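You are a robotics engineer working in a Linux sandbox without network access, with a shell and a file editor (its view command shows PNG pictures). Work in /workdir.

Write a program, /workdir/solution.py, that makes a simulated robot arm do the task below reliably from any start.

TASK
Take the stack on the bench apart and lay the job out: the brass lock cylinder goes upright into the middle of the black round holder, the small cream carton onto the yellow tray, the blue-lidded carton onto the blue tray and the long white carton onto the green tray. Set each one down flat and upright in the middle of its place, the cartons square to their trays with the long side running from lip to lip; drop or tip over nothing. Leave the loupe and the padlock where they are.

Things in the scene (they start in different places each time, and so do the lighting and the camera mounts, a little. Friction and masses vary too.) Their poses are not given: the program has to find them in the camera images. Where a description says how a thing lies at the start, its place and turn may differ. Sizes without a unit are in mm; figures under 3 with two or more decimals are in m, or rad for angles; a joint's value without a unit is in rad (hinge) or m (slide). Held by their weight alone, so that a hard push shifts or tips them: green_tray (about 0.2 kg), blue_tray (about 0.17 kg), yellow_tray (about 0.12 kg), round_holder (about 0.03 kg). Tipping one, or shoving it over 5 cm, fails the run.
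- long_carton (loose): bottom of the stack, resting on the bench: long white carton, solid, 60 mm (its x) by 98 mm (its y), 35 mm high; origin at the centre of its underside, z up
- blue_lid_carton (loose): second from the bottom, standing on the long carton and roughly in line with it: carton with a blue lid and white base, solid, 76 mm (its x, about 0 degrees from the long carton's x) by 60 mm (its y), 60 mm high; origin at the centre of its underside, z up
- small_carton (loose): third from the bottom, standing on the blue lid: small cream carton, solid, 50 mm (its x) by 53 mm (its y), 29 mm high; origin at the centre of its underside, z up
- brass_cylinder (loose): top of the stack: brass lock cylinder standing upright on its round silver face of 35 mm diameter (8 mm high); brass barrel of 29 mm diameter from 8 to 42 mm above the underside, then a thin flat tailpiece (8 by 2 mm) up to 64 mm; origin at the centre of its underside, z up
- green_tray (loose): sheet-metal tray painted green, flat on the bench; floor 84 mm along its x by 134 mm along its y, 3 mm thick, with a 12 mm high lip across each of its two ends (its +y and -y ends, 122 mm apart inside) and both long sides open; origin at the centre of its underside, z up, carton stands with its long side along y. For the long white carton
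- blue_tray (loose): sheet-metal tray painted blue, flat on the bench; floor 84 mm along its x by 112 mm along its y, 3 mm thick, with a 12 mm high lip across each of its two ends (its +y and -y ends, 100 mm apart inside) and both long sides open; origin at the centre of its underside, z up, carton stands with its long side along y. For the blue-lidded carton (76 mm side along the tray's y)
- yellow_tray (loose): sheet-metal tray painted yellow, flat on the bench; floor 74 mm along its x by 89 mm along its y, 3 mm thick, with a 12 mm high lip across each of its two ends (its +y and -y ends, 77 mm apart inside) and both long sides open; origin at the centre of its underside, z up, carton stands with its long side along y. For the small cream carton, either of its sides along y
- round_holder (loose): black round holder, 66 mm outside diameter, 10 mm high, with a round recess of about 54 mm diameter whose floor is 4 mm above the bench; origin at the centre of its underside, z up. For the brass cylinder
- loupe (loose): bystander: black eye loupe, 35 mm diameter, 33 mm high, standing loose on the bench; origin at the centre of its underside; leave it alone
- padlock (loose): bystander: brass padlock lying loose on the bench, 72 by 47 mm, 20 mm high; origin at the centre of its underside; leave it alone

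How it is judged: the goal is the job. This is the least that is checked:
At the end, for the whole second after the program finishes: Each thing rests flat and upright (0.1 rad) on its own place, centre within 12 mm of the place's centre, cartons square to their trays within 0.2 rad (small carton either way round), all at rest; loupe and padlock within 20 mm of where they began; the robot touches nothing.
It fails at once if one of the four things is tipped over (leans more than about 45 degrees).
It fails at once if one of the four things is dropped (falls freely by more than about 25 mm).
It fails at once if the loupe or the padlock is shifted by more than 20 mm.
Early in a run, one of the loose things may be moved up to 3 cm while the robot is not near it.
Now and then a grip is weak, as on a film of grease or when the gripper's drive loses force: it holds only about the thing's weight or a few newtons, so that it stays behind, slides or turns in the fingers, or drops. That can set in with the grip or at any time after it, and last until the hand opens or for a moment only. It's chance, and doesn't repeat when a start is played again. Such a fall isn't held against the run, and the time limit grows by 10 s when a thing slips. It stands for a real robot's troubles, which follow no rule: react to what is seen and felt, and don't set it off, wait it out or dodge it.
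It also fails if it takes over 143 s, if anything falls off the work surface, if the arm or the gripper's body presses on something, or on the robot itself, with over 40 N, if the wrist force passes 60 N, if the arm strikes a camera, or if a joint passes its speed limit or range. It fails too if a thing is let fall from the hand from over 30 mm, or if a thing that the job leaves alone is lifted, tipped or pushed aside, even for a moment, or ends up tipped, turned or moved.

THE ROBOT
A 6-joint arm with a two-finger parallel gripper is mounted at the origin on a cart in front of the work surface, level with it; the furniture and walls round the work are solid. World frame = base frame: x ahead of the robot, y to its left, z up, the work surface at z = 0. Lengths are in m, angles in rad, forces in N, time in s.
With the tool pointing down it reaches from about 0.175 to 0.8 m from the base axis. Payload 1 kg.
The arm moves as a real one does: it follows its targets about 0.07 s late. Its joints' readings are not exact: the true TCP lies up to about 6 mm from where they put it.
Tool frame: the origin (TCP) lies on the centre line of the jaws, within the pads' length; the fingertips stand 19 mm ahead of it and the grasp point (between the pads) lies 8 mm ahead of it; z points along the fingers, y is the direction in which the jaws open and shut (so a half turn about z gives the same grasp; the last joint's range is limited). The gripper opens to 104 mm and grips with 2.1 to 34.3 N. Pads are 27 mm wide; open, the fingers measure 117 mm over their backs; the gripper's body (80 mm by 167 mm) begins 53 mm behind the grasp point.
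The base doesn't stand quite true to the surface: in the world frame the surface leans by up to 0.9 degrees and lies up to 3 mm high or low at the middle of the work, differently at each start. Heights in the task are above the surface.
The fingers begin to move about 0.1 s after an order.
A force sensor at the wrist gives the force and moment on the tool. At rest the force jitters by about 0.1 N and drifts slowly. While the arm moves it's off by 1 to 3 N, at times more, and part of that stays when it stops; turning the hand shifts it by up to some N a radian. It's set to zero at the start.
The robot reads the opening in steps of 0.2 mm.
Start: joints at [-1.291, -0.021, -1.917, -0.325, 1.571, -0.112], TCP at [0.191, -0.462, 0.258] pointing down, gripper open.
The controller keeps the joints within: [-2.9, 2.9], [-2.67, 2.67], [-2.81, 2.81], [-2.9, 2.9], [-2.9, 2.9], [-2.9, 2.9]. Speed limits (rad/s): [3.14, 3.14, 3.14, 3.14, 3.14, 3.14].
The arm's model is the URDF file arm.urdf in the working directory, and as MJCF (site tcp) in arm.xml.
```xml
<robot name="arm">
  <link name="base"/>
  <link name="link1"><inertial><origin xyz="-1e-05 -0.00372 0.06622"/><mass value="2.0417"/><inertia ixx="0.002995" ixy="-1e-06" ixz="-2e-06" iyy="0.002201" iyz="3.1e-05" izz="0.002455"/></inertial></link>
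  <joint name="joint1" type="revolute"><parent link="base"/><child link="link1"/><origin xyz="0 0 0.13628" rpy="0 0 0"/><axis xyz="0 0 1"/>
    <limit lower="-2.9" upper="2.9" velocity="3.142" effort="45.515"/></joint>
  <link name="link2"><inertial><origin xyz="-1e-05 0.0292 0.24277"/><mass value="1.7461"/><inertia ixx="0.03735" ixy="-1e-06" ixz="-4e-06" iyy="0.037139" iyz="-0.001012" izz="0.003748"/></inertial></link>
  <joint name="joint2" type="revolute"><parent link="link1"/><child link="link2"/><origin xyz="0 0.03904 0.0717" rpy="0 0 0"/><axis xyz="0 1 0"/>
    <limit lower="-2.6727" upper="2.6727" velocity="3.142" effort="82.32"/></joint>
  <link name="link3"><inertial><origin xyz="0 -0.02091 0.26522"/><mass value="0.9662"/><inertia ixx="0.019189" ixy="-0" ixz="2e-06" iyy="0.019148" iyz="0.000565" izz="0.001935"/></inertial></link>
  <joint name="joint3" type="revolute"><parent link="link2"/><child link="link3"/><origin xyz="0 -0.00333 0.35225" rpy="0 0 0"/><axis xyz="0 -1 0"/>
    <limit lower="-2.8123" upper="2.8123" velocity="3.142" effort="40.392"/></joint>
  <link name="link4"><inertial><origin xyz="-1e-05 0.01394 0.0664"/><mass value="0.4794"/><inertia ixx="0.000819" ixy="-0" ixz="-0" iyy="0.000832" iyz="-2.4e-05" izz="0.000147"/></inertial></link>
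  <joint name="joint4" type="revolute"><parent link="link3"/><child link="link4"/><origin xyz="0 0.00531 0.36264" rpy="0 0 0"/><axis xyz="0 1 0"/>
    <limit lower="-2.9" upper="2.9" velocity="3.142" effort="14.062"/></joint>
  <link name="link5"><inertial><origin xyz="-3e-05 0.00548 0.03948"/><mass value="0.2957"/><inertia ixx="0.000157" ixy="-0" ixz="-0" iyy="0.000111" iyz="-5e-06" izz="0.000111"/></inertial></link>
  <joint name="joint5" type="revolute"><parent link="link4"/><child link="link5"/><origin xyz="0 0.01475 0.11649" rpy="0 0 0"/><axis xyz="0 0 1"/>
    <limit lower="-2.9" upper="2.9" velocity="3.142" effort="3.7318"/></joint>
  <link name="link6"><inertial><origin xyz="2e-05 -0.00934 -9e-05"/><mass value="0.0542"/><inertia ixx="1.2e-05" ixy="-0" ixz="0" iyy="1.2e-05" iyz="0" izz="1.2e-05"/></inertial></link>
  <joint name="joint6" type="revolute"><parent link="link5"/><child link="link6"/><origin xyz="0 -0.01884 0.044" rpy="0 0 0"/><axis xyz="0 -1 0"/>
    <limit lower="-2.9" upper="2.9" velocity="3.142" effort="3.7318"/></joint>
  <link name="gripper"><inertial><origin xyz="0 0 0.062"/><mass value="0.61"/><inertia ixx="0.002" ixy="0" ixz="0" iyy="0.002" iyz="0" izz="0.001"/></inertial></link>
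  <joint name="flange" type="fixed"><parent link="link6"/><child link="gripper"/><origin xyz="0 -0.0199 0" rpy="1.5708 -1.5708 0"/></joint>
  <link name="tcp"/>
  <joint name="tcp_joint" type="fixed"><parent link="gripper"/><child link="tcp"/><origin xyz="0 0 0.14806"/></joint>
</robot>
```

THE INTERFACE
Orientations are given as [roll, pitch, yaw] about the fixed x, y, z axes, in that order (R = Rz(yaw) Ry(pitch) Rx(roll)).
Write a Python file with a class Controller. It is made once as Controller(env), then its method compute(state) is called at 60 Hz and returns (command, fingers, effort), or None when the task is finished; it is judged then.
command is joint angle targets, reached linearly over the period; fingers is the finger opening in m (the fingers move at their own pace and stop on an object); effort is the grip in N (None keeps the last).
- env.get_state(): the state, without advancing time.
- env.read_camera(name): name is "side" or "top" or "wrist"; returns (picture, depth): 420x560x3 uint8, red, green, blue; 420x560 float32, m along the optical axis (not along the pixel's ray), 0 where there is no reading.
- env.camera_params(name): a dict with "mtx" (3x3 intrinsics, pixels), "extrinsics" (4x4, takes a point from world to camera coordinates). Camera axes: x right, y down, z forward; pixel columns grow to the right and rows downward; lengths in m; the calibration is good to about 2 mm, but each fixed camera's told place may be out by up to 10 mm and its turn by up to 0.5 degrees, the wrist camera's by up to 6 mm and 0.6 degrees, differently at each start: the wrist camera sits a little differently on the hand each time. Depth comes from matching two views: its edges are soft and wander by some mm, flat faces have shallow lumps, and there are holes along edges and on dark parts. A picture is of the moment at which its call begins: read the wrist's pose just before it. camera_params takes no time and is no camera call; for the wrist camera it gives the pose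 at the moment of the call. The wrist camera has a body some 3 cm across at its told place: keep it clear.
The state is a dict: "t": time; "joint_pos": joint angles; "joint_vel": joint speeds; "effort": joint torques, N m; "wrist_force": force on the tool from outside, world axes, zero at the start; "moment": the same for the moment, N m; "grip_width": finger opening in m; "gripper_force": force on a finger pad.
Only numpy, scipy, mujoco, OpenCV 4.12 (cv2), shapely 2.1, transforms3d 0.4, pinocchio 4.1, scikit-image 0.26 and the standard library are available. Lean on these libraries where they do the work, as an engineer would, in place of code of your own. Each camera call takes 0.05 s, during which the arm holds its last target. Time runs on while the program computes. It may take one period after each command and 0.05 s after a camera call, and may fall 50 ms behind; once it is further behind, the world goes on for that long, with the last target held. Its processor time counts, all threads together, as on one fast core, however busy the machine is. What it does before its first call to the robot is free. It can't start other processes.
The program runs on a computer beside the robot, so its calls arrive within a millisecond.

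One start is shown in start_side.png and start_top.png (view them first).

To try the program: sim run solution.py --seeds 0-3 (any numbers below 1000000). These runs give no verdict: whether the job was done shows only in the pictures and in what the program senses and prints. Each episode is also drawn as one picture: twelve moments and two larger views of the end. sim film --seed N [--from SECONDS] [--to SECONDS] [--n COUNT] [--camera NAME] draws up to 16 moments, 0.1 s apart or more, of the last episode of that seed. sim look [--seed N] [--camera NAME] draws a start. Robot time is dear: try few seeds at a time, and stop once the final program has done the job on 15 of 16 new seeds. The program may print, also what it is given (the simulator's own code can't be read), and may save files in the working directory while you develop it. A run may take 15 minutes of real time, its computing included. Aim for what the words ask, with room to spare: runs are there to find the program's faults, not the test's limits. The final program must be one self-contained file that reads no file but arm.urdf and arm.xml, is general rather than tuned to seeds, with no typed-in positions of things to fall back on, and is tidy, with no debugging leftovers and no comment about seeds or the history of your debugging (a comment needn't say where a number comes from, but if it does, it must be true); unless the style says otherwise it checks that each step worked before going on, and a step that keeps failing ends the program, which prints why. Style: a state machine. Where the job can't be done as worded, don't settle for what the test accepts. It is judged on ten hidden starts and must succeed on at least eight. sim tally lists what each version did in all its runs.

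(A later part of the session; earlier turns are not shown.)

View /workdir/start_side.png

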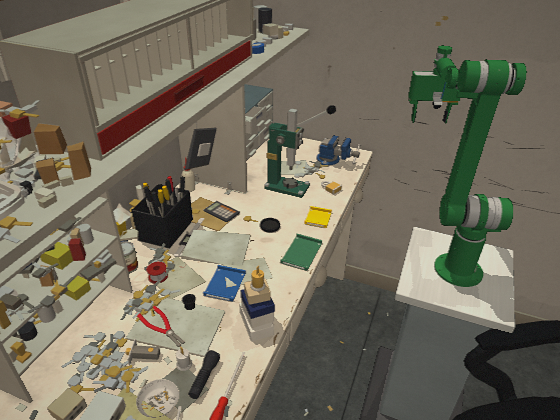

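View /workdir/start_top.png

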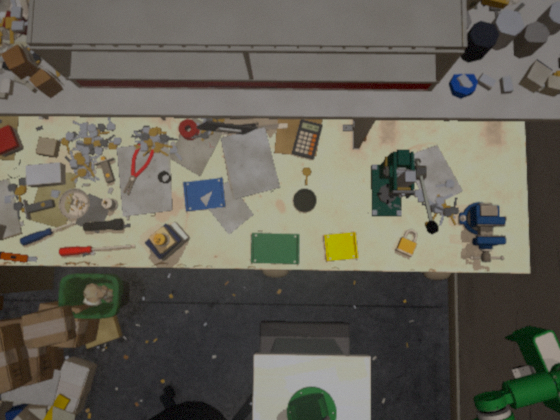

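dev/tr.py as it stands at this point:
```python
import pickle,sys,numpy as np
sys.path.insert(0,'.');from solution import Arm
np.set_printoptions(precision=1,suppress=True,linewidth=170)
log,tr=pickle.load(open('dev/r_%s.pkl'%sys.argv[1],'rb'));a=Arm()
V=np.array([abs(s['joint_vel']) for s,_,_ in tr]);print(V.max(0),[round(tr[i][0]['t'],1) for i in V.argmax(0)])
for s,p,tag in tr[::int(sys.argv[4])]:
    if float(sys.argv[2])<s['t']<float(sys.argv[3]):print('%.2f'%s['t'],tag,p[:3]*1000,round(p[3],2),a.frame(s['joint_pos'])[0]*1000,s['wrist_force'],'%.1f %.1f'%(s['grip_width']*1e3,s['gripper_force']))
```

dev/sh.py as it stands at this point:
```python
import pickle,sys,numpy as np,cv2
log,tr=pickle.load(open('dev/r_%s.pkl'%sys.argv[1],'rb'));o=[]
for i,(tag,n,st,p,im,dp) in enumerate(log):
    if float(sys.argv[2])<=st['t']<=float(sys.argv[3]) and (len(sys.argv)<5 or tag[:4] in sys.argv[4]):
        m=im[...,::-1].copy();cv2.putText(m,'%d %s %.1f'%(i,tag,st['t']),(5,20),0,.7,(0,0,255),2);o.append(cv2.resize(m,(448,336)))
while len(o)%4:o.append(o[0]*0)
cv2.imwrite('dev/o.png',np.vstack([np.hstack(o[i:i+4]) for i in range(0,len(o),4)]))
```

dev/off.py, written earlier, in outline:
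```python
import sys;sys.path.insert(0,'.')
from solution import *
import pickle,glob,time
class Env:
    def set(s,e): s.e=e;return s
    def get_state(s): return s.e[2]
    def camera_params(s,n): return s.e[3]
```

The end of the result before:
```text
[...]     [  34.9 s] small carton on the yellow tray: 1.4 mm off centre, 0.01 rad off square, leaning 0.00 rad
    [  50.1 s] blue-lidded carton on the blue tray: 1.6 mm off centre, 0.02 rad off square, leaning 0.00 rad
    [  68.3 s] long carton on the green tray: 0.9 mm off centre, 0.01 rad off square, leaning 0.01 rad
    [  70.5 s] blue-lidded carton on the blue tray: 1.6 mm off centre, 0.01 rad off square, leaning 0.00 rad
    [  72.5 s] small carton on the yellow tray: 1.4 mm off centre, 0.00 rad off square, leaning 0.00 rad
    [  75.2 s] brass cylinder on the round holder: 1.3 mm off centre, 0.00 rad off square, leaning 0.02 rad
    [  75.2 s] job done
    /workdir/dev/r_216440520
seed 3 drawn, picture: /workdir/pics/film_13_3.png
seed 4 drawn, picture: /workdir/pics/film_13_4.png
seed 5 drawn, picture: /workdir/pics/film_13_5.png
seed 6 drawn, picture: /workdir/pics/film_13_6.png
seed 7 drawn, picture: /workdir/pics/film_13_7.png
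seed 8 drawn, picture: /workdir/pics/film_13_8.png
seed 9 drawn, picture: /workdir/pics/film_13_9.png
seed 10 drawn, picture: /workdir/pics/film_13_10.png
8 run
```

```bash
cd /workdir; tail -9 dev/r_216407030.txt; python3 dev/tr.py 216407030 45.5 50 4; python3 dev/sh.py 216407030 33 99; sim film --seed 8 --from 46 --to 50 --n 12 --camera wrist; grep -h -E "lift|align" dev/r_216343685.txt dev/r_216351330.txt dev/r_216339995.txt | cut -c1-170
```

View /workdir/pics/film_13_8.png

```text
32.8 verify:small pose [ 0.5665 -0.015   0.1333 -0.0611  0.    ] w 0.1038 gf 0 F [ 0.6 -0.3 -0.1] | 
35.2 find_place:blue- pose [0.6043 0.198  0.143  1.3614 0.    ] w 0.1038 gf 0 F [0.9 1.1 0. ] | {'xy': array([0.618, 0.228]), 'z': 0.0035, 'yaw': 1.4224, 'lean': 0.0}
37.5 find_item:blue- pose [0.4904 0.2533 0.185  1.5097 0.    ] w 0.1038 gf 0 F [ 1.   0.9 -0.1] | {'xy': array([0.4944, 0.2808]), 'z': 0.036, 'yaw': 2.3973, 'lean': 0.0068}
40.5 grasp:blue- pose [0.4944 0.2808 0.073  2.3973 0.    ] w 0.0597 gf 30 F [ 0.7  1.3 -0.3] | 
41.2 lift:blue- pose [0.4944 0.2808 0.087  2.3973 0.    ] w 0.0597 gf 30 F [ 0.3  1.3 -2.4] | {'x': 0.0007, 'z': 0.037, 'pitch': 0.0013}
43.4 carry:blue- pose [0.6155 0.2115 0.0855 1.4224 0.    ] w 0.0597 gf 30 F [ 1.1  0.7 -2.9] | 
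43.5 align:blue- pose [0.6155 0.2115 0.0855 1.4224 0.    ] w 0.0597 gf 30 F [ 1.   1.  -2.9] | ({'x': 0.0008, 'z': 0.037, 'pitch': 0.002}, {'xy': array([0.6175, 0.2285]), 'z': 0.004, 'yaw': 1.4094, 'lean': 0.0})
45.5 set_down:blue- pose [0.6174 0.2278 0.04   1.4094 0.    ] w 0.0597 gf 30 F [-0.7  0.4  1.4] | 
46.9 release:blue- pose [0.6174 0.2278 0.12   1.4094 0.    ] w 0.0720 gf 0 F [ 0.6  0.9 -0. ] | 
[1.  0.9 1.1 1.1 0.5 1.7] [2.6, 3.6, 34.5, 4.0, 47.3, 47.7]
45.58 release:blue- [617.4 227.8  40. ] 1.41 [617.6 228.3  41. ] [0.3 0.6 0.6] 59.7 30.0
45.64 release:blue- [617.4 227.8  40. ] 1.41 [617.7 228.4  41. ] [1.  1.3 0.1] 60.9 0.0
45.71 release:blue- [617.4 227.8  40. ] 1.41 [617.6 228.6  40.9] [ 1.1  1.  -0.3] 69.0 0.0
45.77 release:blue- [617.4 227.8  40. ] 1.41 [617.6 228.6  40.7] [ 1.2  0.9 -0. ] 71.3 0.0
45.84 release:blue- [617.4 227.8  40. ] 1.41 [617.5 228.7  40.6] [ 0.9  1.  -0. ] 71.8 0.0
45.91 release:blue- [617.4 227.8  40. ] 1.41 [617.5 228.7  40.5] [1.1 1.1 0.1] 72.0 0.0
45.98 release:blue- [617.4 227.8  40.1] 1.41 [617.4 228.7  40.4] [1.  0.7 0.2] 72.0 0.0
46.04 release:blue- [617.4 227.8  40.7] 1.41 [617.4 228.7  40.4] [1.1 0.8 0.2] 72.0 0.0
46.11 release:blue- [617.4 227.8  43.8] 1.41 [617.1 228.6  40.1] [ 1.4  1.  -0. ] 72.0 0.0
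46.17 release:blue- [617.4 227.8  51. ] 1.41 [616.2 228.3  40.9] [ 1.8  0.2 -1.3] 72.0 0.0
46.24 release:blue- [617.4 227.8  60.5] 1.41 [615.9 228.   46.6] [ 2.5  1.1 -0.3] 72.0 0.0
46.31 release:blue- [617.4 227.8  70.5] 1.41 [615.8 227.7  55.6] [ 0.   0.4 -1.2] 72.0 0.0
46.38 release:blue- [617.4 227.8  80.5] 1.41 [616.3 227.7  66.4] [2.1 0.2 1.4] 72.0 0.0
46.44 release:blue- [617.4 227.8  90.5] 1.41 [616.5 227.7  76.8] [ 1.6 -0.1 -0.7] 72.0 0.0
46.51 release:blue- [617.4 227.8 100.5] 1.41 [616.6 227.7  86.9] [ 2.3  1.8 -0.1] 72.0 0.0
46.58 release:blue- [617.4 227.8 109.9] 1.41 [616.6 227.7  96.9] [1.6 2.  2. ] 72.0 0.0
46.64 release:blue- [617.4 227.8 116.7] 1.41 [616.7 227.7 106.5] [1.8 2.1 0.8] 72.0 0.0
46.71 release:blue- [617.4 227.8 119.5] 1.41 [617.1 227.9 114.5] [1.6 3.2 0.2] 72.0 0.0
46.77 release:blue- [617.4 227.8 120. ] 1.41 [617.3 228.2 118.8] [1.4 1.1 0.6] 72.0 0.0
46.84 release:blue- [617.4 227.8 120. ] 1.41 [617.  228.4 119.5] [ 0.9  1.  -0.2] 72.0 0.0
46.91 verify:blue- [617.4 227.8 120.1] 1.41 [616.7 228.5 119.4] [ 1.   1.5 -0.1] 72.0 0.0
46.98 verify:blue- [617.4 227.8 120.4] 1.41 [616.8 228.3 119.3] [ 1.1  1.  -0.1] 73.0 0.0
47.04 verify:blue- [617.4 227.8 121.7] 1.41 [616.8 228.1 119.4] [ 1.2  1.  -0.1] 85.6 0.0
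47.11 verify:blue- [617.2 227.8 125.2] 1.41 [616.7 227.9 120.4] [1.3 1.1 0.3] 98.8 0.0
47.17 verify:blue- [616.7 227.8 132.3] 1.4 [616.5 227.7 123.4] [1.8 0.5 0.6] 102.6 0.0
47.24 verify:blue- [615.3 228.  142.1] 1.38 [616.2 227.5 129.7] [ 0.9  0.7 -0.9] 103.3 0.0
47.31 verify:blue- [612.3 228.3 151.9] 1.34 [615.5 227.1 139.4] [1.1 0.2 0.2] 103.6 0.0
47.38 verify:blue- [607.5 228.9 158.9] 1.27 [610.1 228.5 145.6] [ 0.1  4.1 -8.2] 103.8 0.0
47.44 verify:blue- [601.4 229.6 162.4] 1.18 [605.5 229.8 152.5] [-3.9  2.5 -5.3] 103.8 0.0
47.51 verify:blue- [594.8 230.4 163.7] 1.08 [602.1 230.  160. ] [ 0.7 -0.1  1.2] 103.8 0.0
47.58 verify:blue- [588.4 231.2 164. ] 0.98 [598.4 229.1 165.9] [ 0.9  1.  -1.1] 103.8 0.0
47.64 verify:blue- [582.7 232.1 164. ] 0.87 [592.8 227.7 166.6] [ 3.2  0.4 -1.2] 103.8 0.0
47.71 verify:blue- [577.8 233.  164. ] 0.77 [586.6 229.  166.5] [ 1.   1.5 -0.4] 103.8 0.0
47.77 verify:blue- [573.8 233.8 164. ] 0.66 [581.3 230.1 166.4] [-0.1 -0.6  0.4] 103.8 0.0
47.84 verify:blue- [571.  234.7 164. ] 0.55 [576.7 232.2 166.3] [ 2.3  0.5 -0.2] 103.8 0.0
47.91 verify:blue- [569.1 235.5 164. ] 0.45 [573.1 234.3 166.3] [2.  2.  1.1] 103.8 0.0
47.98 verify:blue- [568.1 236.4 164. ] 0.34 [571.3 234.5 166.3] [ 2.   1.6 -0.4] 103.8 0.0
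48.04 verify:blue- [567.6 237.2 164. ] 0.24 [570.  235.4 166.4] [ 0.5  0.1 -0.4] 103.8 0.0
48.11 verify:blue- [567.4 238.1 164. ] 0.13 [569.3 236.6 166.3] [-0.1 -1.6 -0.6] 103.8 0.0
48.17 verify:blue- [567.4 239.  164. ] 0.02 [569.  237.4 166.3] [ 1.5 -0.7  0.8] 103.8 0.0
48.24 verify:blue- [567.4 239.8 164. ] -0.08 [568.7 238.  166.4] [1.  0.  0.9] 103.8 0.0
48.31 verify:blue- [567.4 240.7 164. ] -0.19 [568.4 238.6 166.4] [ 1.6 -0.3  0.2] 103.8 0.0
48.38 verify:blue- [567.4 241.5 164. ] -0.29 [568.3 239.1 166.4] [ 1.1 -0.3  0.8] 103.8 0.0
48.44 verify:blue- [567.4 242.4 164. ] -0.4 [568.3 240.  166.8] [ 1.2 -0.9  0.9] 103.8 0.0
48.51 verify:blue- [567.5 243.3 164. ] -0.51 [568.3 240.9 167. ] [1.4 0.3 2.1] 103.8 0.0
48.58 verify:blue- [567.8 244.1 164. ] -0.61 [568.4 241.7 167. ] [ 1.2 -0.6  1. ] 103.8 0.0
48.64 verify:blue- [568.5 245.  164. ] -0.72 [568.6 242.6 167. ] [ 0.6 -0.5 -0.6] 103.8 0.0
48.71 verify:blue- [570.  245.8 164. ] -0.82 [569.3 243.5 167. ] [ 1.4 -0.7 -0.4] 103.8 0.0
48.77 verify:blue- [572.5 246.7 164. ] -0.93 [570.6 244.3 167.1] [ 0.8 -0.   0.8] 103.8 0.0
48.84 verify:blue- [576.1 247.5 164. ] -1.04 [572.9 245.2 167.1] [ 0.  -1.4 -0.4] 103.8 0.0
48.91 verify:blue- [580.8 248.4 164. ] -1.14 [576.2 246.3 167.1] [-1.  -0.6  0.4] 103.8 0.0
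48.98 verify:blue- [586.6 249.3 164. ] -1.25 [580.4 247.6 167.1] [-0.3 -0.5  0.6] 103.8 0.0
49.04 verify:blue- [593.2 250.1 164. ] -1.35 [585.8 248.7 167.1] [ 0.8 -0.2  0.4] 103.8 0.0
49.11 verify:blue- [600.3 251.  164. ] -1.46 [592.2 249.6 167.2] [ 0.7  0.3 -0.4] 103.8 0.0
49.17 verify:blue- [607.4 251.7 164. ] -1.55 [599.2 250.5 167.2] [ 0.3  0.6 -0.7] 103.8 0.0
picture: /workdir/pics/part_0_8.png
10.4 lift:brass pose [ 0.5047  0.0405  0.1668 -0.7854  0.    ] w 0.0284 gf 30 F [-0.3 -0.4 -1.9] | {'x': -0.0004, 'z': 0.0325, 'pitch': 0.0039}
14.4 align:brass pose [ 0.5713 -0.0844  0.0791  2.0944  0.    ] w 0.0284 gf 30 F [-0.4 -0.5 -1.4] | ({'x': -0.0007, 'z': 0.0325, 'pitch': 0.0012}, {'xy': array([ 0.5515, 
28.1 lift:small pose [ 0.5043  0.045   0.1322 -1.0692  0.    ] w 0.0495 gf 16 F [-0.2 -0.4 -2. ] | {'x': -0.0003, 'z': 0.0398, 'pitch': 0.0047}
33.3 lift:small pose [ 0.5044  0.0455  0.1328 -1.0924  0.    ] w 0.0498 gf 30 F [ 0.   0.1 -2.2] | {'x': 0.0011, 'z': 0.0264, 'pitch': 0.0036}
35.8 align:small pose [ 0.589   0.3134  0.0757 -1.2872  0.    ] w 0.0498 gf 30 F [ 0.3 -0.2 -2.1] | ({'x': 0.001, 'z': 0.0264, 'pitch': 0.0032}, {'xy': array([0.5965, 0.2
49.2 lift:blue- pose [0.5069 0.0432 0.0843 0.4288 0.    ] w 0.0597 gf 30 F [ 0.2 -0.2 -3.2] | {'x': -0.0003, 'z': 0.0376, 'pitch': 0.0186}
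51.5 align:blue- pose [0.474  0.3583 0.0852 1.5708 0.    ] w 0.0597 gf 30 F [-0.3 -0.  -3.6] | ({'x': -0.0003, 'z': 0.0378, 'pitch': 0.0181}, {'xy': array([0.4715, 0.3745
63.4 lift:long  pose [0.5077 0.0433 0.0379 0.4049 0.    ] w 0.0595 gf 30 F [-0.3 -0.1 -1.8] | {'x': 0.0013, 'z': 0.0265, 'pitch': 0.0185}
65.3 align:long  pose [0.4327 0.2069 0.0722 1.3614 0.    ] w 0.0595 gf 30 F [-0.4 -0.5 -2. ] | ({'x': 0.0012, 'z': 0.0265, 'pitch': 0.0194}, {'xy': array([0.4345, 0.2135]
10.3 lift:brass pose [0.4875 0.4069 0.1742 0.     0.    ] w 0.0284 gf 30 F [-0.8 -0.3 -1.2] | {'x': -0.0009, 'z': 0.0324, 'pitch': -0.0096}
12.6 align:brass pose [0.4439 0.153  0.0848 0.     0.    ] w 0.0284 gf 30 F [-0.6 -0.4 -1.1] | ({'x': -0.001, 'z': 0.0323, 'pitch': -0.0115}, {'xy': array([0.4815, 0.1525
25.6 lift:small pose [0.488  0.4066 0.1402 1.3521 0.    ] w 0.0529 gf 7 F [-0.1 -0.5 -0.4] | {'x': -0.0014, 'z': 0.0405, 'pitch': 0.0011}
30.7 lift:small pose [0.4872 0.4061 0.1401 1.3371 0.    ] w 0.0529 gf 30 F [-0.9 -0.4 -2.9] | {'x': -0.0004, 'z': 0.0263, 'pitch': 0.0028}
33.6 align:small pose [0.6106 0.0332 0.0774 1.741  0.    ] w 0.0529 gf 30 F [-0.8 -0.7 -2.3] | ({'x': -0.0003, 'z': 0.0263, 'pitch': 0.004}, {'xy': array([0.6065, 0.0605]
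47.1 lift:blue- pose [ 0.4839  0.4017  0.0917 -1.7547  0.    ] w 0.0597 gf 30 F [ 0.  -0.3 -3.4] | {'x': -0.001, 'z': 0.0376, 'pitch': -0.0082}
50.0 align:blue- pose [ 0.6192  0.365   0.1198 -1.3483  0.    ] w 0.0597 gf 30 F [ 0.2  0.1 -3.3] | ({'x': -0.0011, 'z': 0.0377, 'pitch': -0.0088}, {'xy': array([0.6285, 
66.3 lift:long  pose [0.48   0.4034 0.0454 1.3802 0.    ] w 0.0595 gf 30 F [-1.  -0.7 -1.4] | {'x': -0.0002, 'z': 0.0264, 'pitch': 0.0023}
69.9 align:long  pose [ 0.4435 -0.1138  0.0779  1.4661  0.    ] w 0.0595 gf 30 F [-0.7 -0.3 -0.9] | ({'x': -0.0002, 'z': 0.0263, 'pitch': 0.0027}, {'xy': array([ 0.4435, 
13.0 lift:brass pose [0.5551 0.2469 0.1712 2.6779 0.    ] w 0.0284 gf 30 F [ 0.5 -0.7 -1. ] | {'x': 0.0022, 'z': 0.0326, 'pitch': 0.004}
15.9 align:brass pose [0.6697 0.0534 0.0813 2.618  0.    ] w 0.0284 gf 30 F [ 0.4 -0.9 -1.1] | ({'x': 0.0022, 'z': 0.0326, 'pitch': 0.0071}, {'xy': array([0.6345, 0.0745]
30.9 lift:small pose [ 0.5573  0.243   0.1373 -1.4601  0.    ] w 0.0495 gf 30 F [ 0.1 -0.1 -2.4] | {'x': 0.001, 'z': 0.0265, 'pitch': -0.0118}
33.3 align:small pose [ 0.5474  0.3879  0.0789 -1.3744  0.    ] w 0.0495 gf 30 F [ 0.1  0.6 -2.3] | ({'x': 0.0009, 'z': 0.0266, 'pitch': -0.0124}, {'xy': array([0.5525, 0
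46.2 lift:blue- pose [0.5537 0.2453 0.0887 0.3067 0.    ] w 0.0597 gf 30 F [-0.2 -0.7 -1.9] | {'x': -0.0007, 'z': 0.0378, 'pitch': 0.012}
48.2 align:blue- pose [0.4655 0.0379 0.0852 1.4094 0.    ] w 0.0600 gf 24 F [ 0.1 -0.9 -2.2] | ({'x': -0.0007, 'z': 0.038, 'pitch': 0.012}, {'xy': array([0.4685, 0.0535])
62.8 lift:long  pose [0.5497 0.2422 0.0513 0.2253 0.    ] w 0.0597 gf 30 F [-0.1 -0.6 -1.3] | {'x': 0.0011, 'z': 0.0358, 'pitch': 0.0089}
65.9 align:long  pose [ 0.4363 -0.1099  0.081   1.2959  0.    ] w 0.0595 gf 30 F [ 0.5 -0.3 -0.6] | ({'x': 0.001, 'z': 0.0391, 'pitch': 0.0034}, {'xy': array([ 0.4385, -0
```

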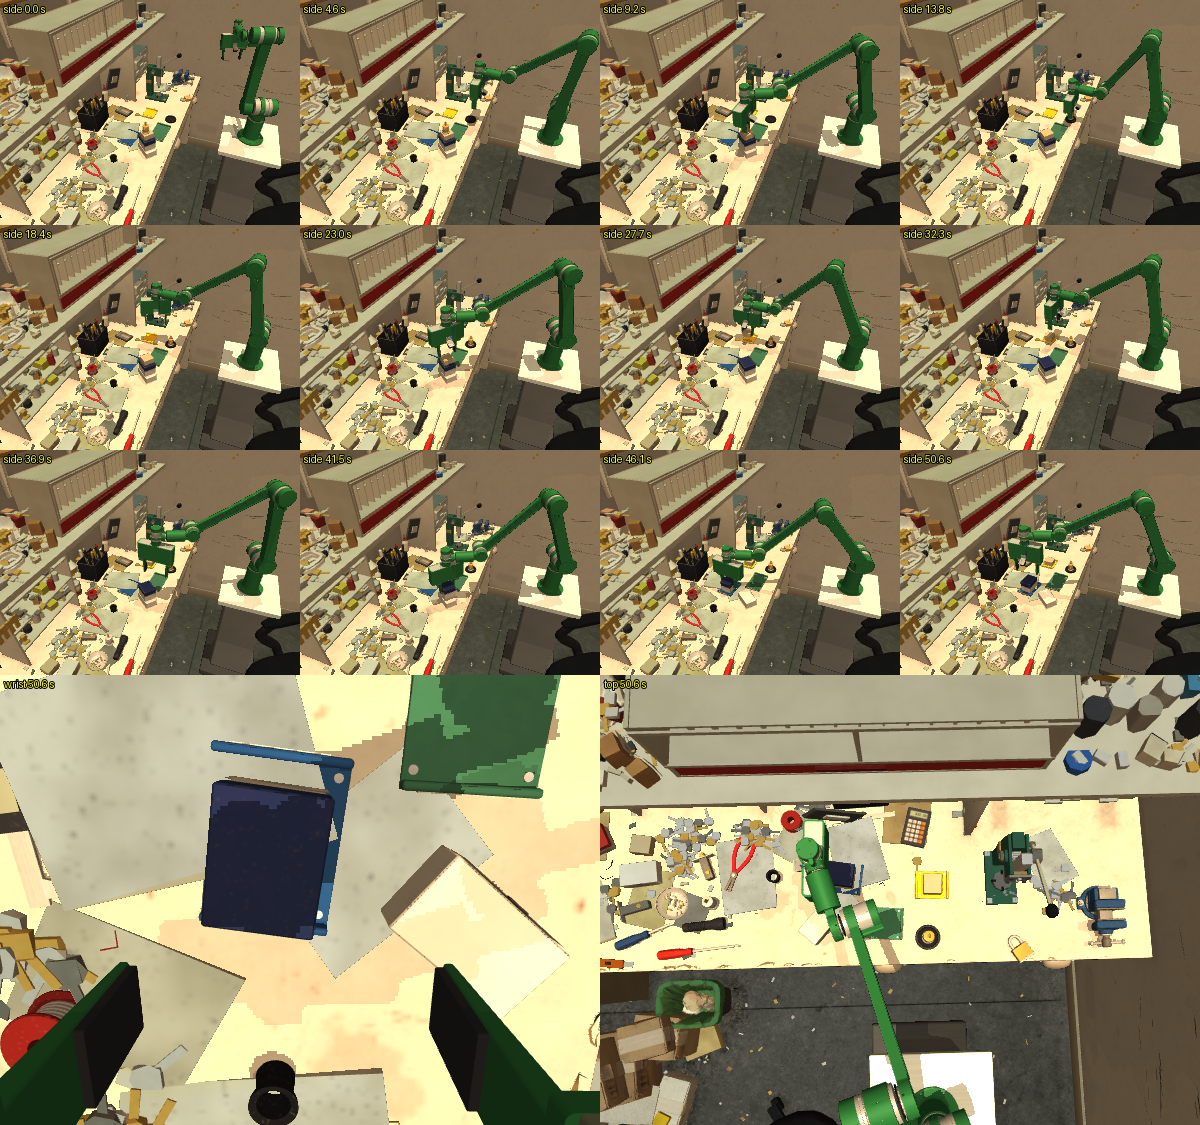

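```bash
cd /workdir; cat > dev/fu.py <<'E'
import sys;sys.path[:0]=['.','dev']
from off import *
out=[]
for f in sorted(glob.glob('dev/r_*.pkl')):
    log,tr=pickle.load(open(f,'rb'));env=Env()
    row=[];txt=''
    o=np.zeros((400,1000,3),np.uint8)
    for e,col in((log[1],(0,255,255)),(log[2],(255,128,0))):
        v=level(take_view(env.set(e),''));P=v.points[v.measured]
        q=P[(P[:,0]>.6)&(P[:,0]<.85)&(P[:,1]>.1)&(P[:,1]<.3)&(P[:,2]>.1)&(P[:,2]<.5)]
        o[(500-q[:,2]*1000).astype(int).clip(0,399),((q[:,0]-.6)*1000).astype(int)]=col
        q=P[(P[:,0]>.6)&(P[:,0]<.75)&(P[:,1]>-.3)&(P[:,1]<.45)&(P[:,2]>.1)&(P[:,2]<.5)|(P[:,0]>.4)&(P[:,0]<.6)&(abs(P[:,1]+.2)<.1)&(P[:,2]>.1)&(P[:,2]<.5)]
        o[(500-q[:,2]*1000).astype(int).clip(0,399),(250+(.45-q[:,1])*1000).astype(int).clip(0,999)]=col
        q=q[(q[:,1]>.1)&(q[:,1]<.3)&(q[:,2]>.2)&(q[:,2]<.39)];txt+=' %s x%.3f z%.3f y%s n%d'%(e[1],np.percentile(q[:,0],2),np.percentile(q[:,2],1),np.percentile(q[:,1],[1,99]),len(q))
    print(f,txt);out.append(o)
cv2.imwrite('dev/o.png',np.vstack([np.hstack(out[i:i+2]) for i in (0,4,6)]))
E
python3 dev/fu.py; grep -h find_place dev/r_*.txt | sed 's/.*array(\[\([^]]*\)\]).*/\1/' | sort | tail -8
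```

View /workdir/dev/o.png

```text
dev/r_216078762.pkl  top x0.677 z0.275 y[0.1629 0.2762] n354 side x0.677 z0.260 y[0.1344 0.263 ] n740
dev/r_216085742.pkl  top x0.685 z0.272 y[0.1076 0.2726] n330 side x0.687 z0.280 y[0.1359 0.2733] n738
dev/r_216337680.pkl  top x0.676 z0.222 y[0.1487 0.271 ] n322 side x0.683 z0.281 y[0.1339 0.2645] n717
dev/r_216339995.pkl  top x0.681 z0.240 y[0.1419 0.2685] n317 side x0.675 z0.281 y[0.1299 0.2635] n747
dev/r_216343685.pkl  top x0.676 z0.205 y[0.1095 0.26  ] n344 side x0.673 z0.283 y[0.1296 0.2632] n758
dev/r_216351330.pkl  top x0.680 z0.226 y[0.1487 0.2713] n426 side x0.680 z0.278 y[0.1376 0.2684] n767
dev/r_216407030.pkl  top x0.682 z0.241 y[0.1279 0.2694] n409 side x0.676 z0.284 y[0.1317 0.2522] n664
dev/r_216434345.pkl  top x0.693 z0.233 y[0.1443 0.2747] n367 side x0.686 z0.283 y[0.1313 0.2768] n725
dev/r_216434454.pkl  top x0.675 z0.223 y[0.1439 0.2839] n463 side x0.674 z0.264 y[0.1316 0.2739] n788
dev/r_216440520.pkl  top x0.685 z0.268 y[0.1231 0.2657] n387 side x0.681 z0.280 y[0.1287 0.2758] n729
0.606, 0.06 
0.612, 0.076
0.614, 0.339
0.615, 0.359
0.618, 0.228
0.618, 0.297
0.628, 0.326
0.634, 0.074
```

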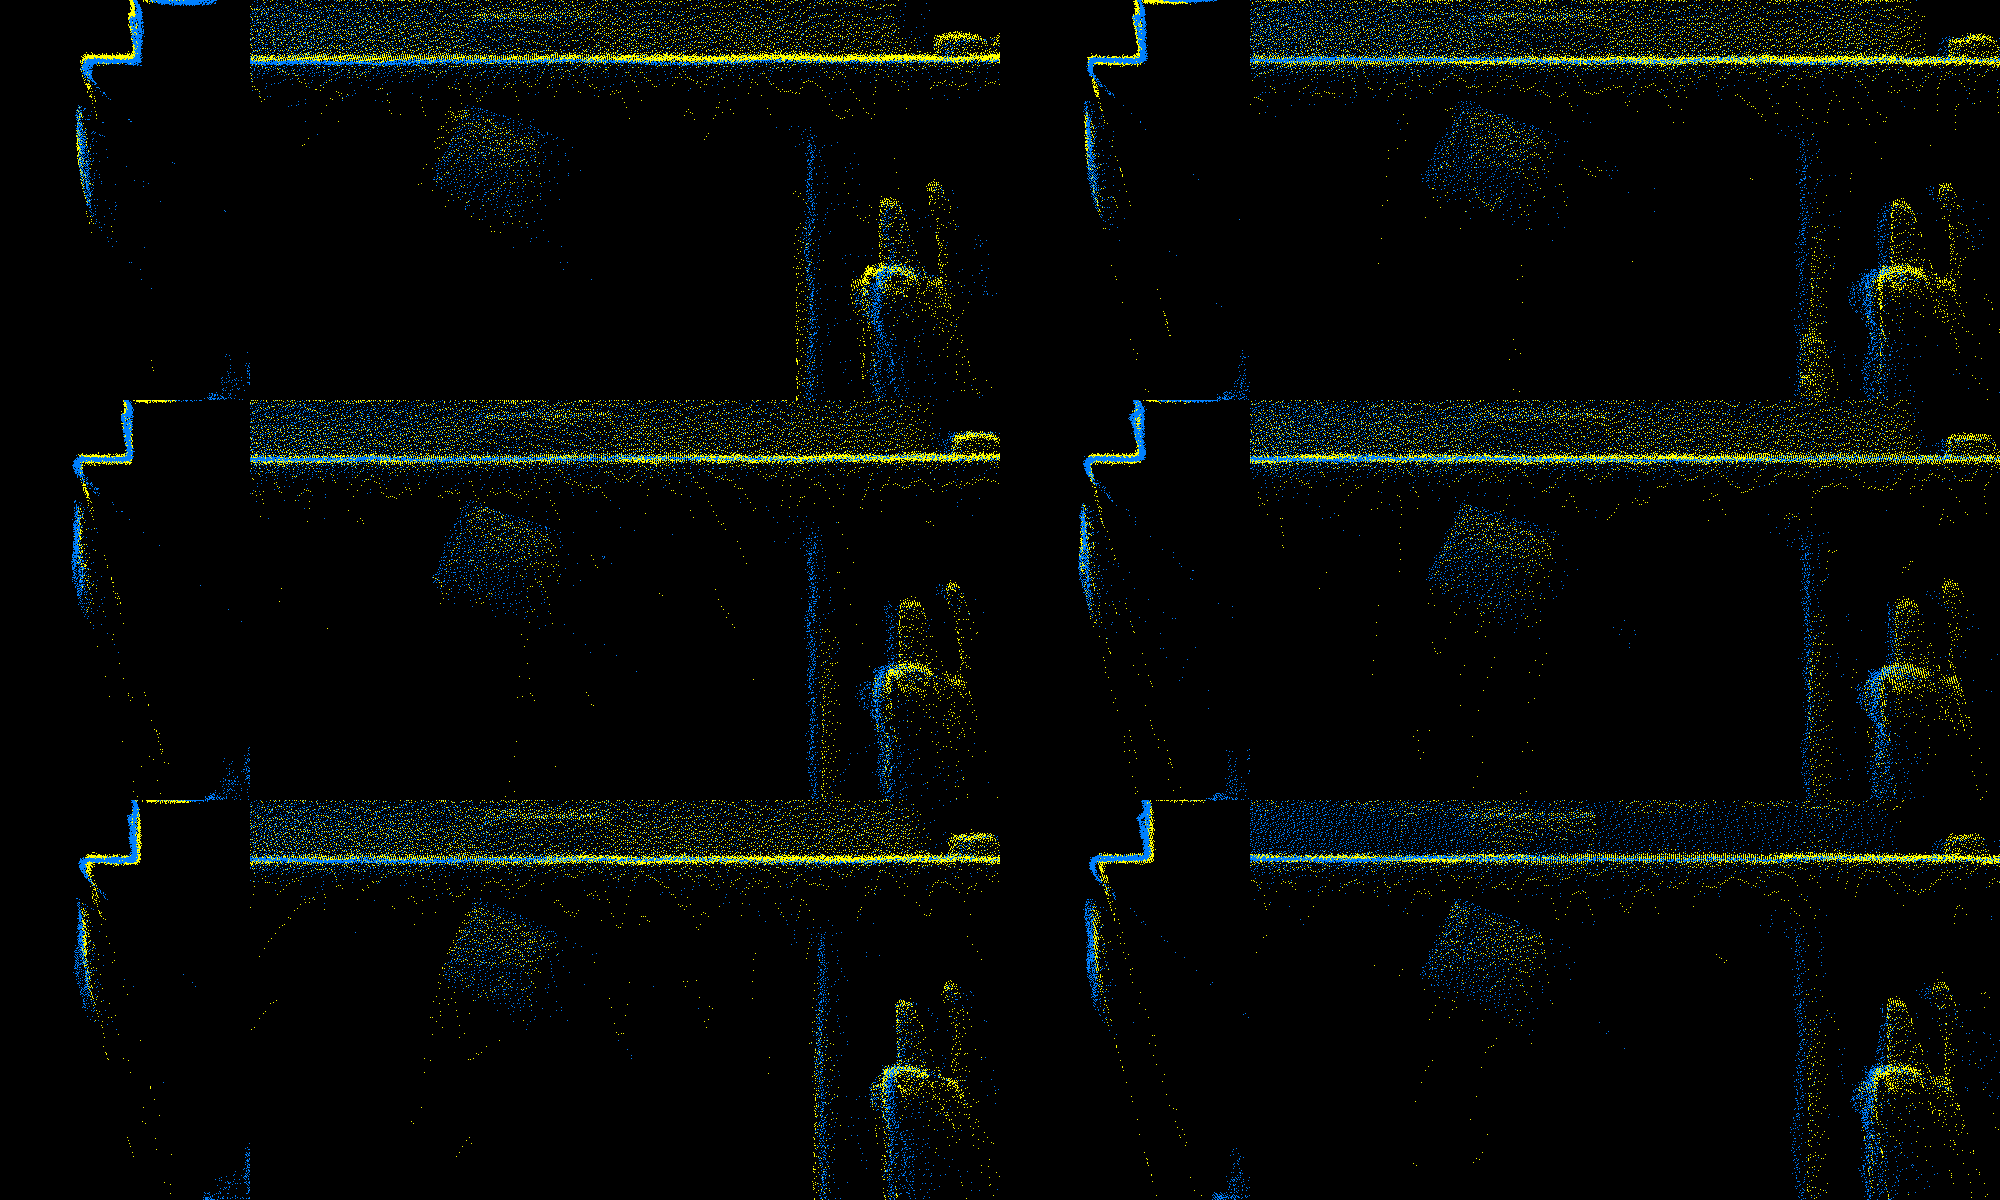

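```bash
cd /workdir; cat > dev/ev.py <<'E'
import pickle,glob,sys,numpy as np
for f in sorted(glob.glob('dev/r_*.pkl')):
    if f<'dev/r_'+sys.argv[1]:continue
    log,tr=pickle.load(open(f,'rb'));cur=[];last=-9
    for i,(s,p,tag) in enumerate(tr+[(None,None,'end')]):
        if tag[:4] in('lift','carr','alig','set_') and abs(s['gripper_force']-30)>1.5: cur.append((s,tag));last=i
        elif cur and (i-last>20 or tag=='end'):
            print(f[6:15],cur[0][1],'->',cur[-1][1],'%.2f-%.2f'%(cur[0][0]['t'],cur[-1][0]['t']),len(cur),[(round(c[0]['gripper_force']),round(c[0]['grip_width']*1e3,1)) for c in cur[::max(1,len(cur)//10)]]);cur=[]
E
python3 dev/ev.py 0; python3 dev/tr.py 216343685 27.1 28.7 4;python3 dev/tr.py 216351330 24.6 26 4
```

```text
216085742 carry:long  -> carry:long  65.60-65.67 5 [(19, 59.7), (16, 59.7), (14, 59.7), (13, 59.7), (13, 59.7)]
216339995 carry:blue- -> set_down:blue- 46.42-50.26 216 [(27, 59.7), (24, 60.0), (24, 60.0), (24, 60.0), (24, 60.0), (24, 60.0), (24, 60.0), (24, 60.0), (24, 60.0), (24, 60.0), (24, 60.0)]
216339995 carry:long  -> carry:long  62.98-63.06 6 [(18, 59.7), (13, 59.7), (12, 59.7), (11, 59.7), (10, 59.7), (10, 59.7)]
216343685 lift:small -> lift:small 27.15-28.12 56 [(18, 49.8), (16, 49.8), (16, 49.8), (16, 49.8), (16, 49.8), (16, 49.8), (16, 49.5), (16, 49.5), (16, 49.5), (16, 49.5), (16, 49.5), (16, 49.5)]
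216351330 lift:small -> lift:small 24.58-25.53 55 [(9, 52.9), (7, 52.9), (7, 52.9), (7, 52.9), (7, 52.9), (7, 52.9), (7, 52.9), (7, 52.9), (7, 52.9), (7, 52.9), (7, 52.9)]
216434345 lift:brass -> set_down:brass 11.07-16.61 323 [(26, 28.4), (26, 28.4), (26, 28.4), (26, 28.4), (26, 28.4), (26, 28.4), (26, 28.4), (26, 28.4), (26, 28.4), (26, 28.4), (26, 28.4)]
216434345 carry:blue- -> carry:blue- 42.69-42.76 5 [(23, 59.7), (17, 60.0), (14, 60.0), (13, 60.0), (13, 60.0)]
[1.  1.2 1.1 0.7 0.5 2. ] [2.7, 4.2, 23.4, 12.6, 6.5, 20.2]
27.17 lift:small [504.3  45.  118.8] -1.07 [504.2  45.8 118.6] [ 0.3  0.1 -0.4] 49.8 16.9
27.23 lift:small [504.3  45.  119.3] -1.07 [504.2  45.8 118.6] [ 0.5 -0.3 -0.5] 49.8 16.1
27.30 lift:small [504.3  45.  121.7] -1.07 [504.1  45.8 118.6] [ 1.2  0.3 -1. ] 49.8 16.1
27.37 lift:small [504.3  45.  125. ] -1.07 [503.   45.7 119.1] [ 0.4  0.  -1.7] 49.8 16.1
27.43 lift:small [504.3  45.  128.3] -1.07 [502.8  45.6 121.8] [-0.5  0.  -2.4] 49.8 16.1
27.50 lift:small [504.3  45.  131.3] -1.07 [503.1  45.1 125.6] [-0.2 -0.1 -2.8] 49.8 16.1
27.57 lift:small [504.3  45.  132.7] -1.07 [503.5  44.7 129.3] [-0.1 -0.3 -2.9] 49.8 16.1
27.63 lift:small [504.3  45.  132.8] -1.07 [503.9  44.6 131.7] [ 0.2 -0.5 -1.9] 49.5 16.1
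27.70 lift:small [504.3  45.  132.8] -1.07 [504.   44.5 132.3] [-0.3 -0.7 -1.6] 49.5 16.1
27.77 lift:small [504.3  45.  132.8] -1.07 [504.   44.5 132.3] [-0.4 -0.5 -1.9] 49.5 16.1
27.83 lift:small [504.3  45.  132.8] -1.07 [504.   44.5 132.4] [-0.4 -0.4 -1.9] 49.5 16.1
27.95 lift:small [504.3  45.  132.7] -1.07 [504.1  44.5 132.5] [-0.3 -0.4 -2. ] 49.5 16.1
28.02 lift:small [504.3  45.  132.3] -1.07 [504.1  44.5 132.5] [-0.4 -0.5 -1.7] 49.5 16.1
28.08 lift:small [504.3  45.  132.2] -1.07 [504.1  44.5 132.5] [-0.3 -0.5 -2. ] 49.5 16.1
28.15 recover:small [504.3  45.  132.2] -1.07 [504.3  44.5 132.7] [-0.2 -0.4 -2. ] 49.5 16.1
28.22 recover:small [504.3  45.  132.2] -1.07 [504.4  44.5 132.7] [-0.4 -0.3 -1.9] 49.5 16.1
28.28 recover:small [504.3  45.  132.2] -1.07 [504.9  44.6 133.2] [ 0.  -0.2 -0.2] 55.7 0.0
28.35 recover:small [504.3  45.  132.2] -1.07 [505.   44.5 133.4] [ 0.  -0.1 -0.2] 61.6 0.0
28.42 recover:small [504.3  45.  132.2] -1.07 [505.   44.6 133.4] [ 0.3  0.  -0.2] 63.0 0.0
28.48 recover:small [504.3  45.  132.2] -1.07 [505.   44.7 133.4] [ 0.1  0.  -0.3] 63.3 0.0
28.55 recover:small [504.3  45.  132.2] -1.07 [505.   44.8 133.4] [ 0.1 -0.  -0.4] 63.5 0.0
28.62 recover:small [504.3  45.  132.4] -1.07 [505.   44.9 133.4] [ 0.1 -0.1 -0.6] 63.5 0.0
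28.68 recover:small [504.3  45.  134. ] -1.07 [505.   45.  133.4] [ 0.1 -0.  -0.4] 63.5 0.0
[1.1 1.  1.3 1.  0.5 2.3] [2.6, 57.1, 77.2, 4.4, 81.8, 76.1]
24.65 lift:small [488.  406.6 126.4] 1.35 [488.1 406.4 125.9] [-0.4 -0.9  0.4] 52.9 7.2
24.72 lift:small [488.  406.6 128.3] 1.35 [488.1 406.4 125.9] [-0.2 -0.7  0.3] 52.9 7.1
24.78 lift:small [488.  406.6 131.5] 1.35 [487.8 405.7 126. ] [-0.9 -0.9 -0.6] 52.9 7.1
24.85 lift:small [488.  406.6 134.8] 1.35 [487.7 404.9 127.8] [-0.9 -0.7 -1.2] 52.9 7.1
24.92 lift:small [488.  406.6 138. ] 1.35 [487.8 405.2 131.6] [ 0.1 -1.2 -0.3] 52.9 7.1
24.98 lift:small [488.  406.6 139.9] 1.35 [487.9 405.7 135.6] [-0.1 -1.3 -0.8] 52.9 7.1
25.05 lift:small [488.  406.6 140.2] 1.35 [488.  406.4 138.8] [-0.5 -0.6 -0.4] 52.9 7.1
25.12 lift:small [488.  406.6 140.2] 1.35 [488.  406.6 139.9] [ 0.4 -0.6 -0.2] 52.9 7.1
25.18 lift:small [488.  406.6 140.2] 1.35 [488.  406.6 140. ] [-0.3 -0.2 -0. ] 52.9 7.1
25.25 lift:small [488.  406.6 140.2] 1.35 [488.1 406.6 140. ] [-0.4 -0.6 -0.1] 52.9 7.1
25.37 lift:small [488.  406.6 140.2] 1.35 [488.  406.6 140.1] [-0.2 -0.4 -0.2] 52.9 7.1
25.43 lift:small [488.  406.6 140.2] 1.35 [488.  406.6 140.1] [-0.1 -0.3 -0.4] 52.9 7.1
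25.50 lift:small [488.  406.6 140.2] 1.35 [488.  406.6 140.1] [-0.2 -0.4 -0.3] 52.9 7.1
25.57 recover:small [488.  406.6 140.2] 1.35 [488.  406.6 140.1] [ 0.  -0.4 -0.3] 52.9 7.1
25.63 recover:small [488.  406.6 140.2] 1.35 [488.1 406.5 140.1] [-0.3 -0.4 -0.4] 52.9 7.1
25.70 recover:small [488.  406.6 140.2] 1.35 [487.8 406.9 140.2] [-1.  -0.6  0.4] 58.8 0.0
25.77 recover:small [488.  406.6 140.2] 1.35 [487.4 407.4 140.3] [-0.6 -0.9  0.2] 63.3 0.0
25.83 recover:small [488.  406.6 140.2] 1.35 [487.4 407.5 140.3] [ 0.  -0.9  0.1] 64.5 0.0
25.90 recover:small [488.  406.6 140.2] 1.35 [487.3 407.6 140.3] [-0.7 -0.9  0.3] 64.7 0.0
25.97 recover:small [488.  406.6 140.2] 1.35 [487.3 407.6 140.3] [-0.6 -0.9  0.1] 64.9 0.0
```

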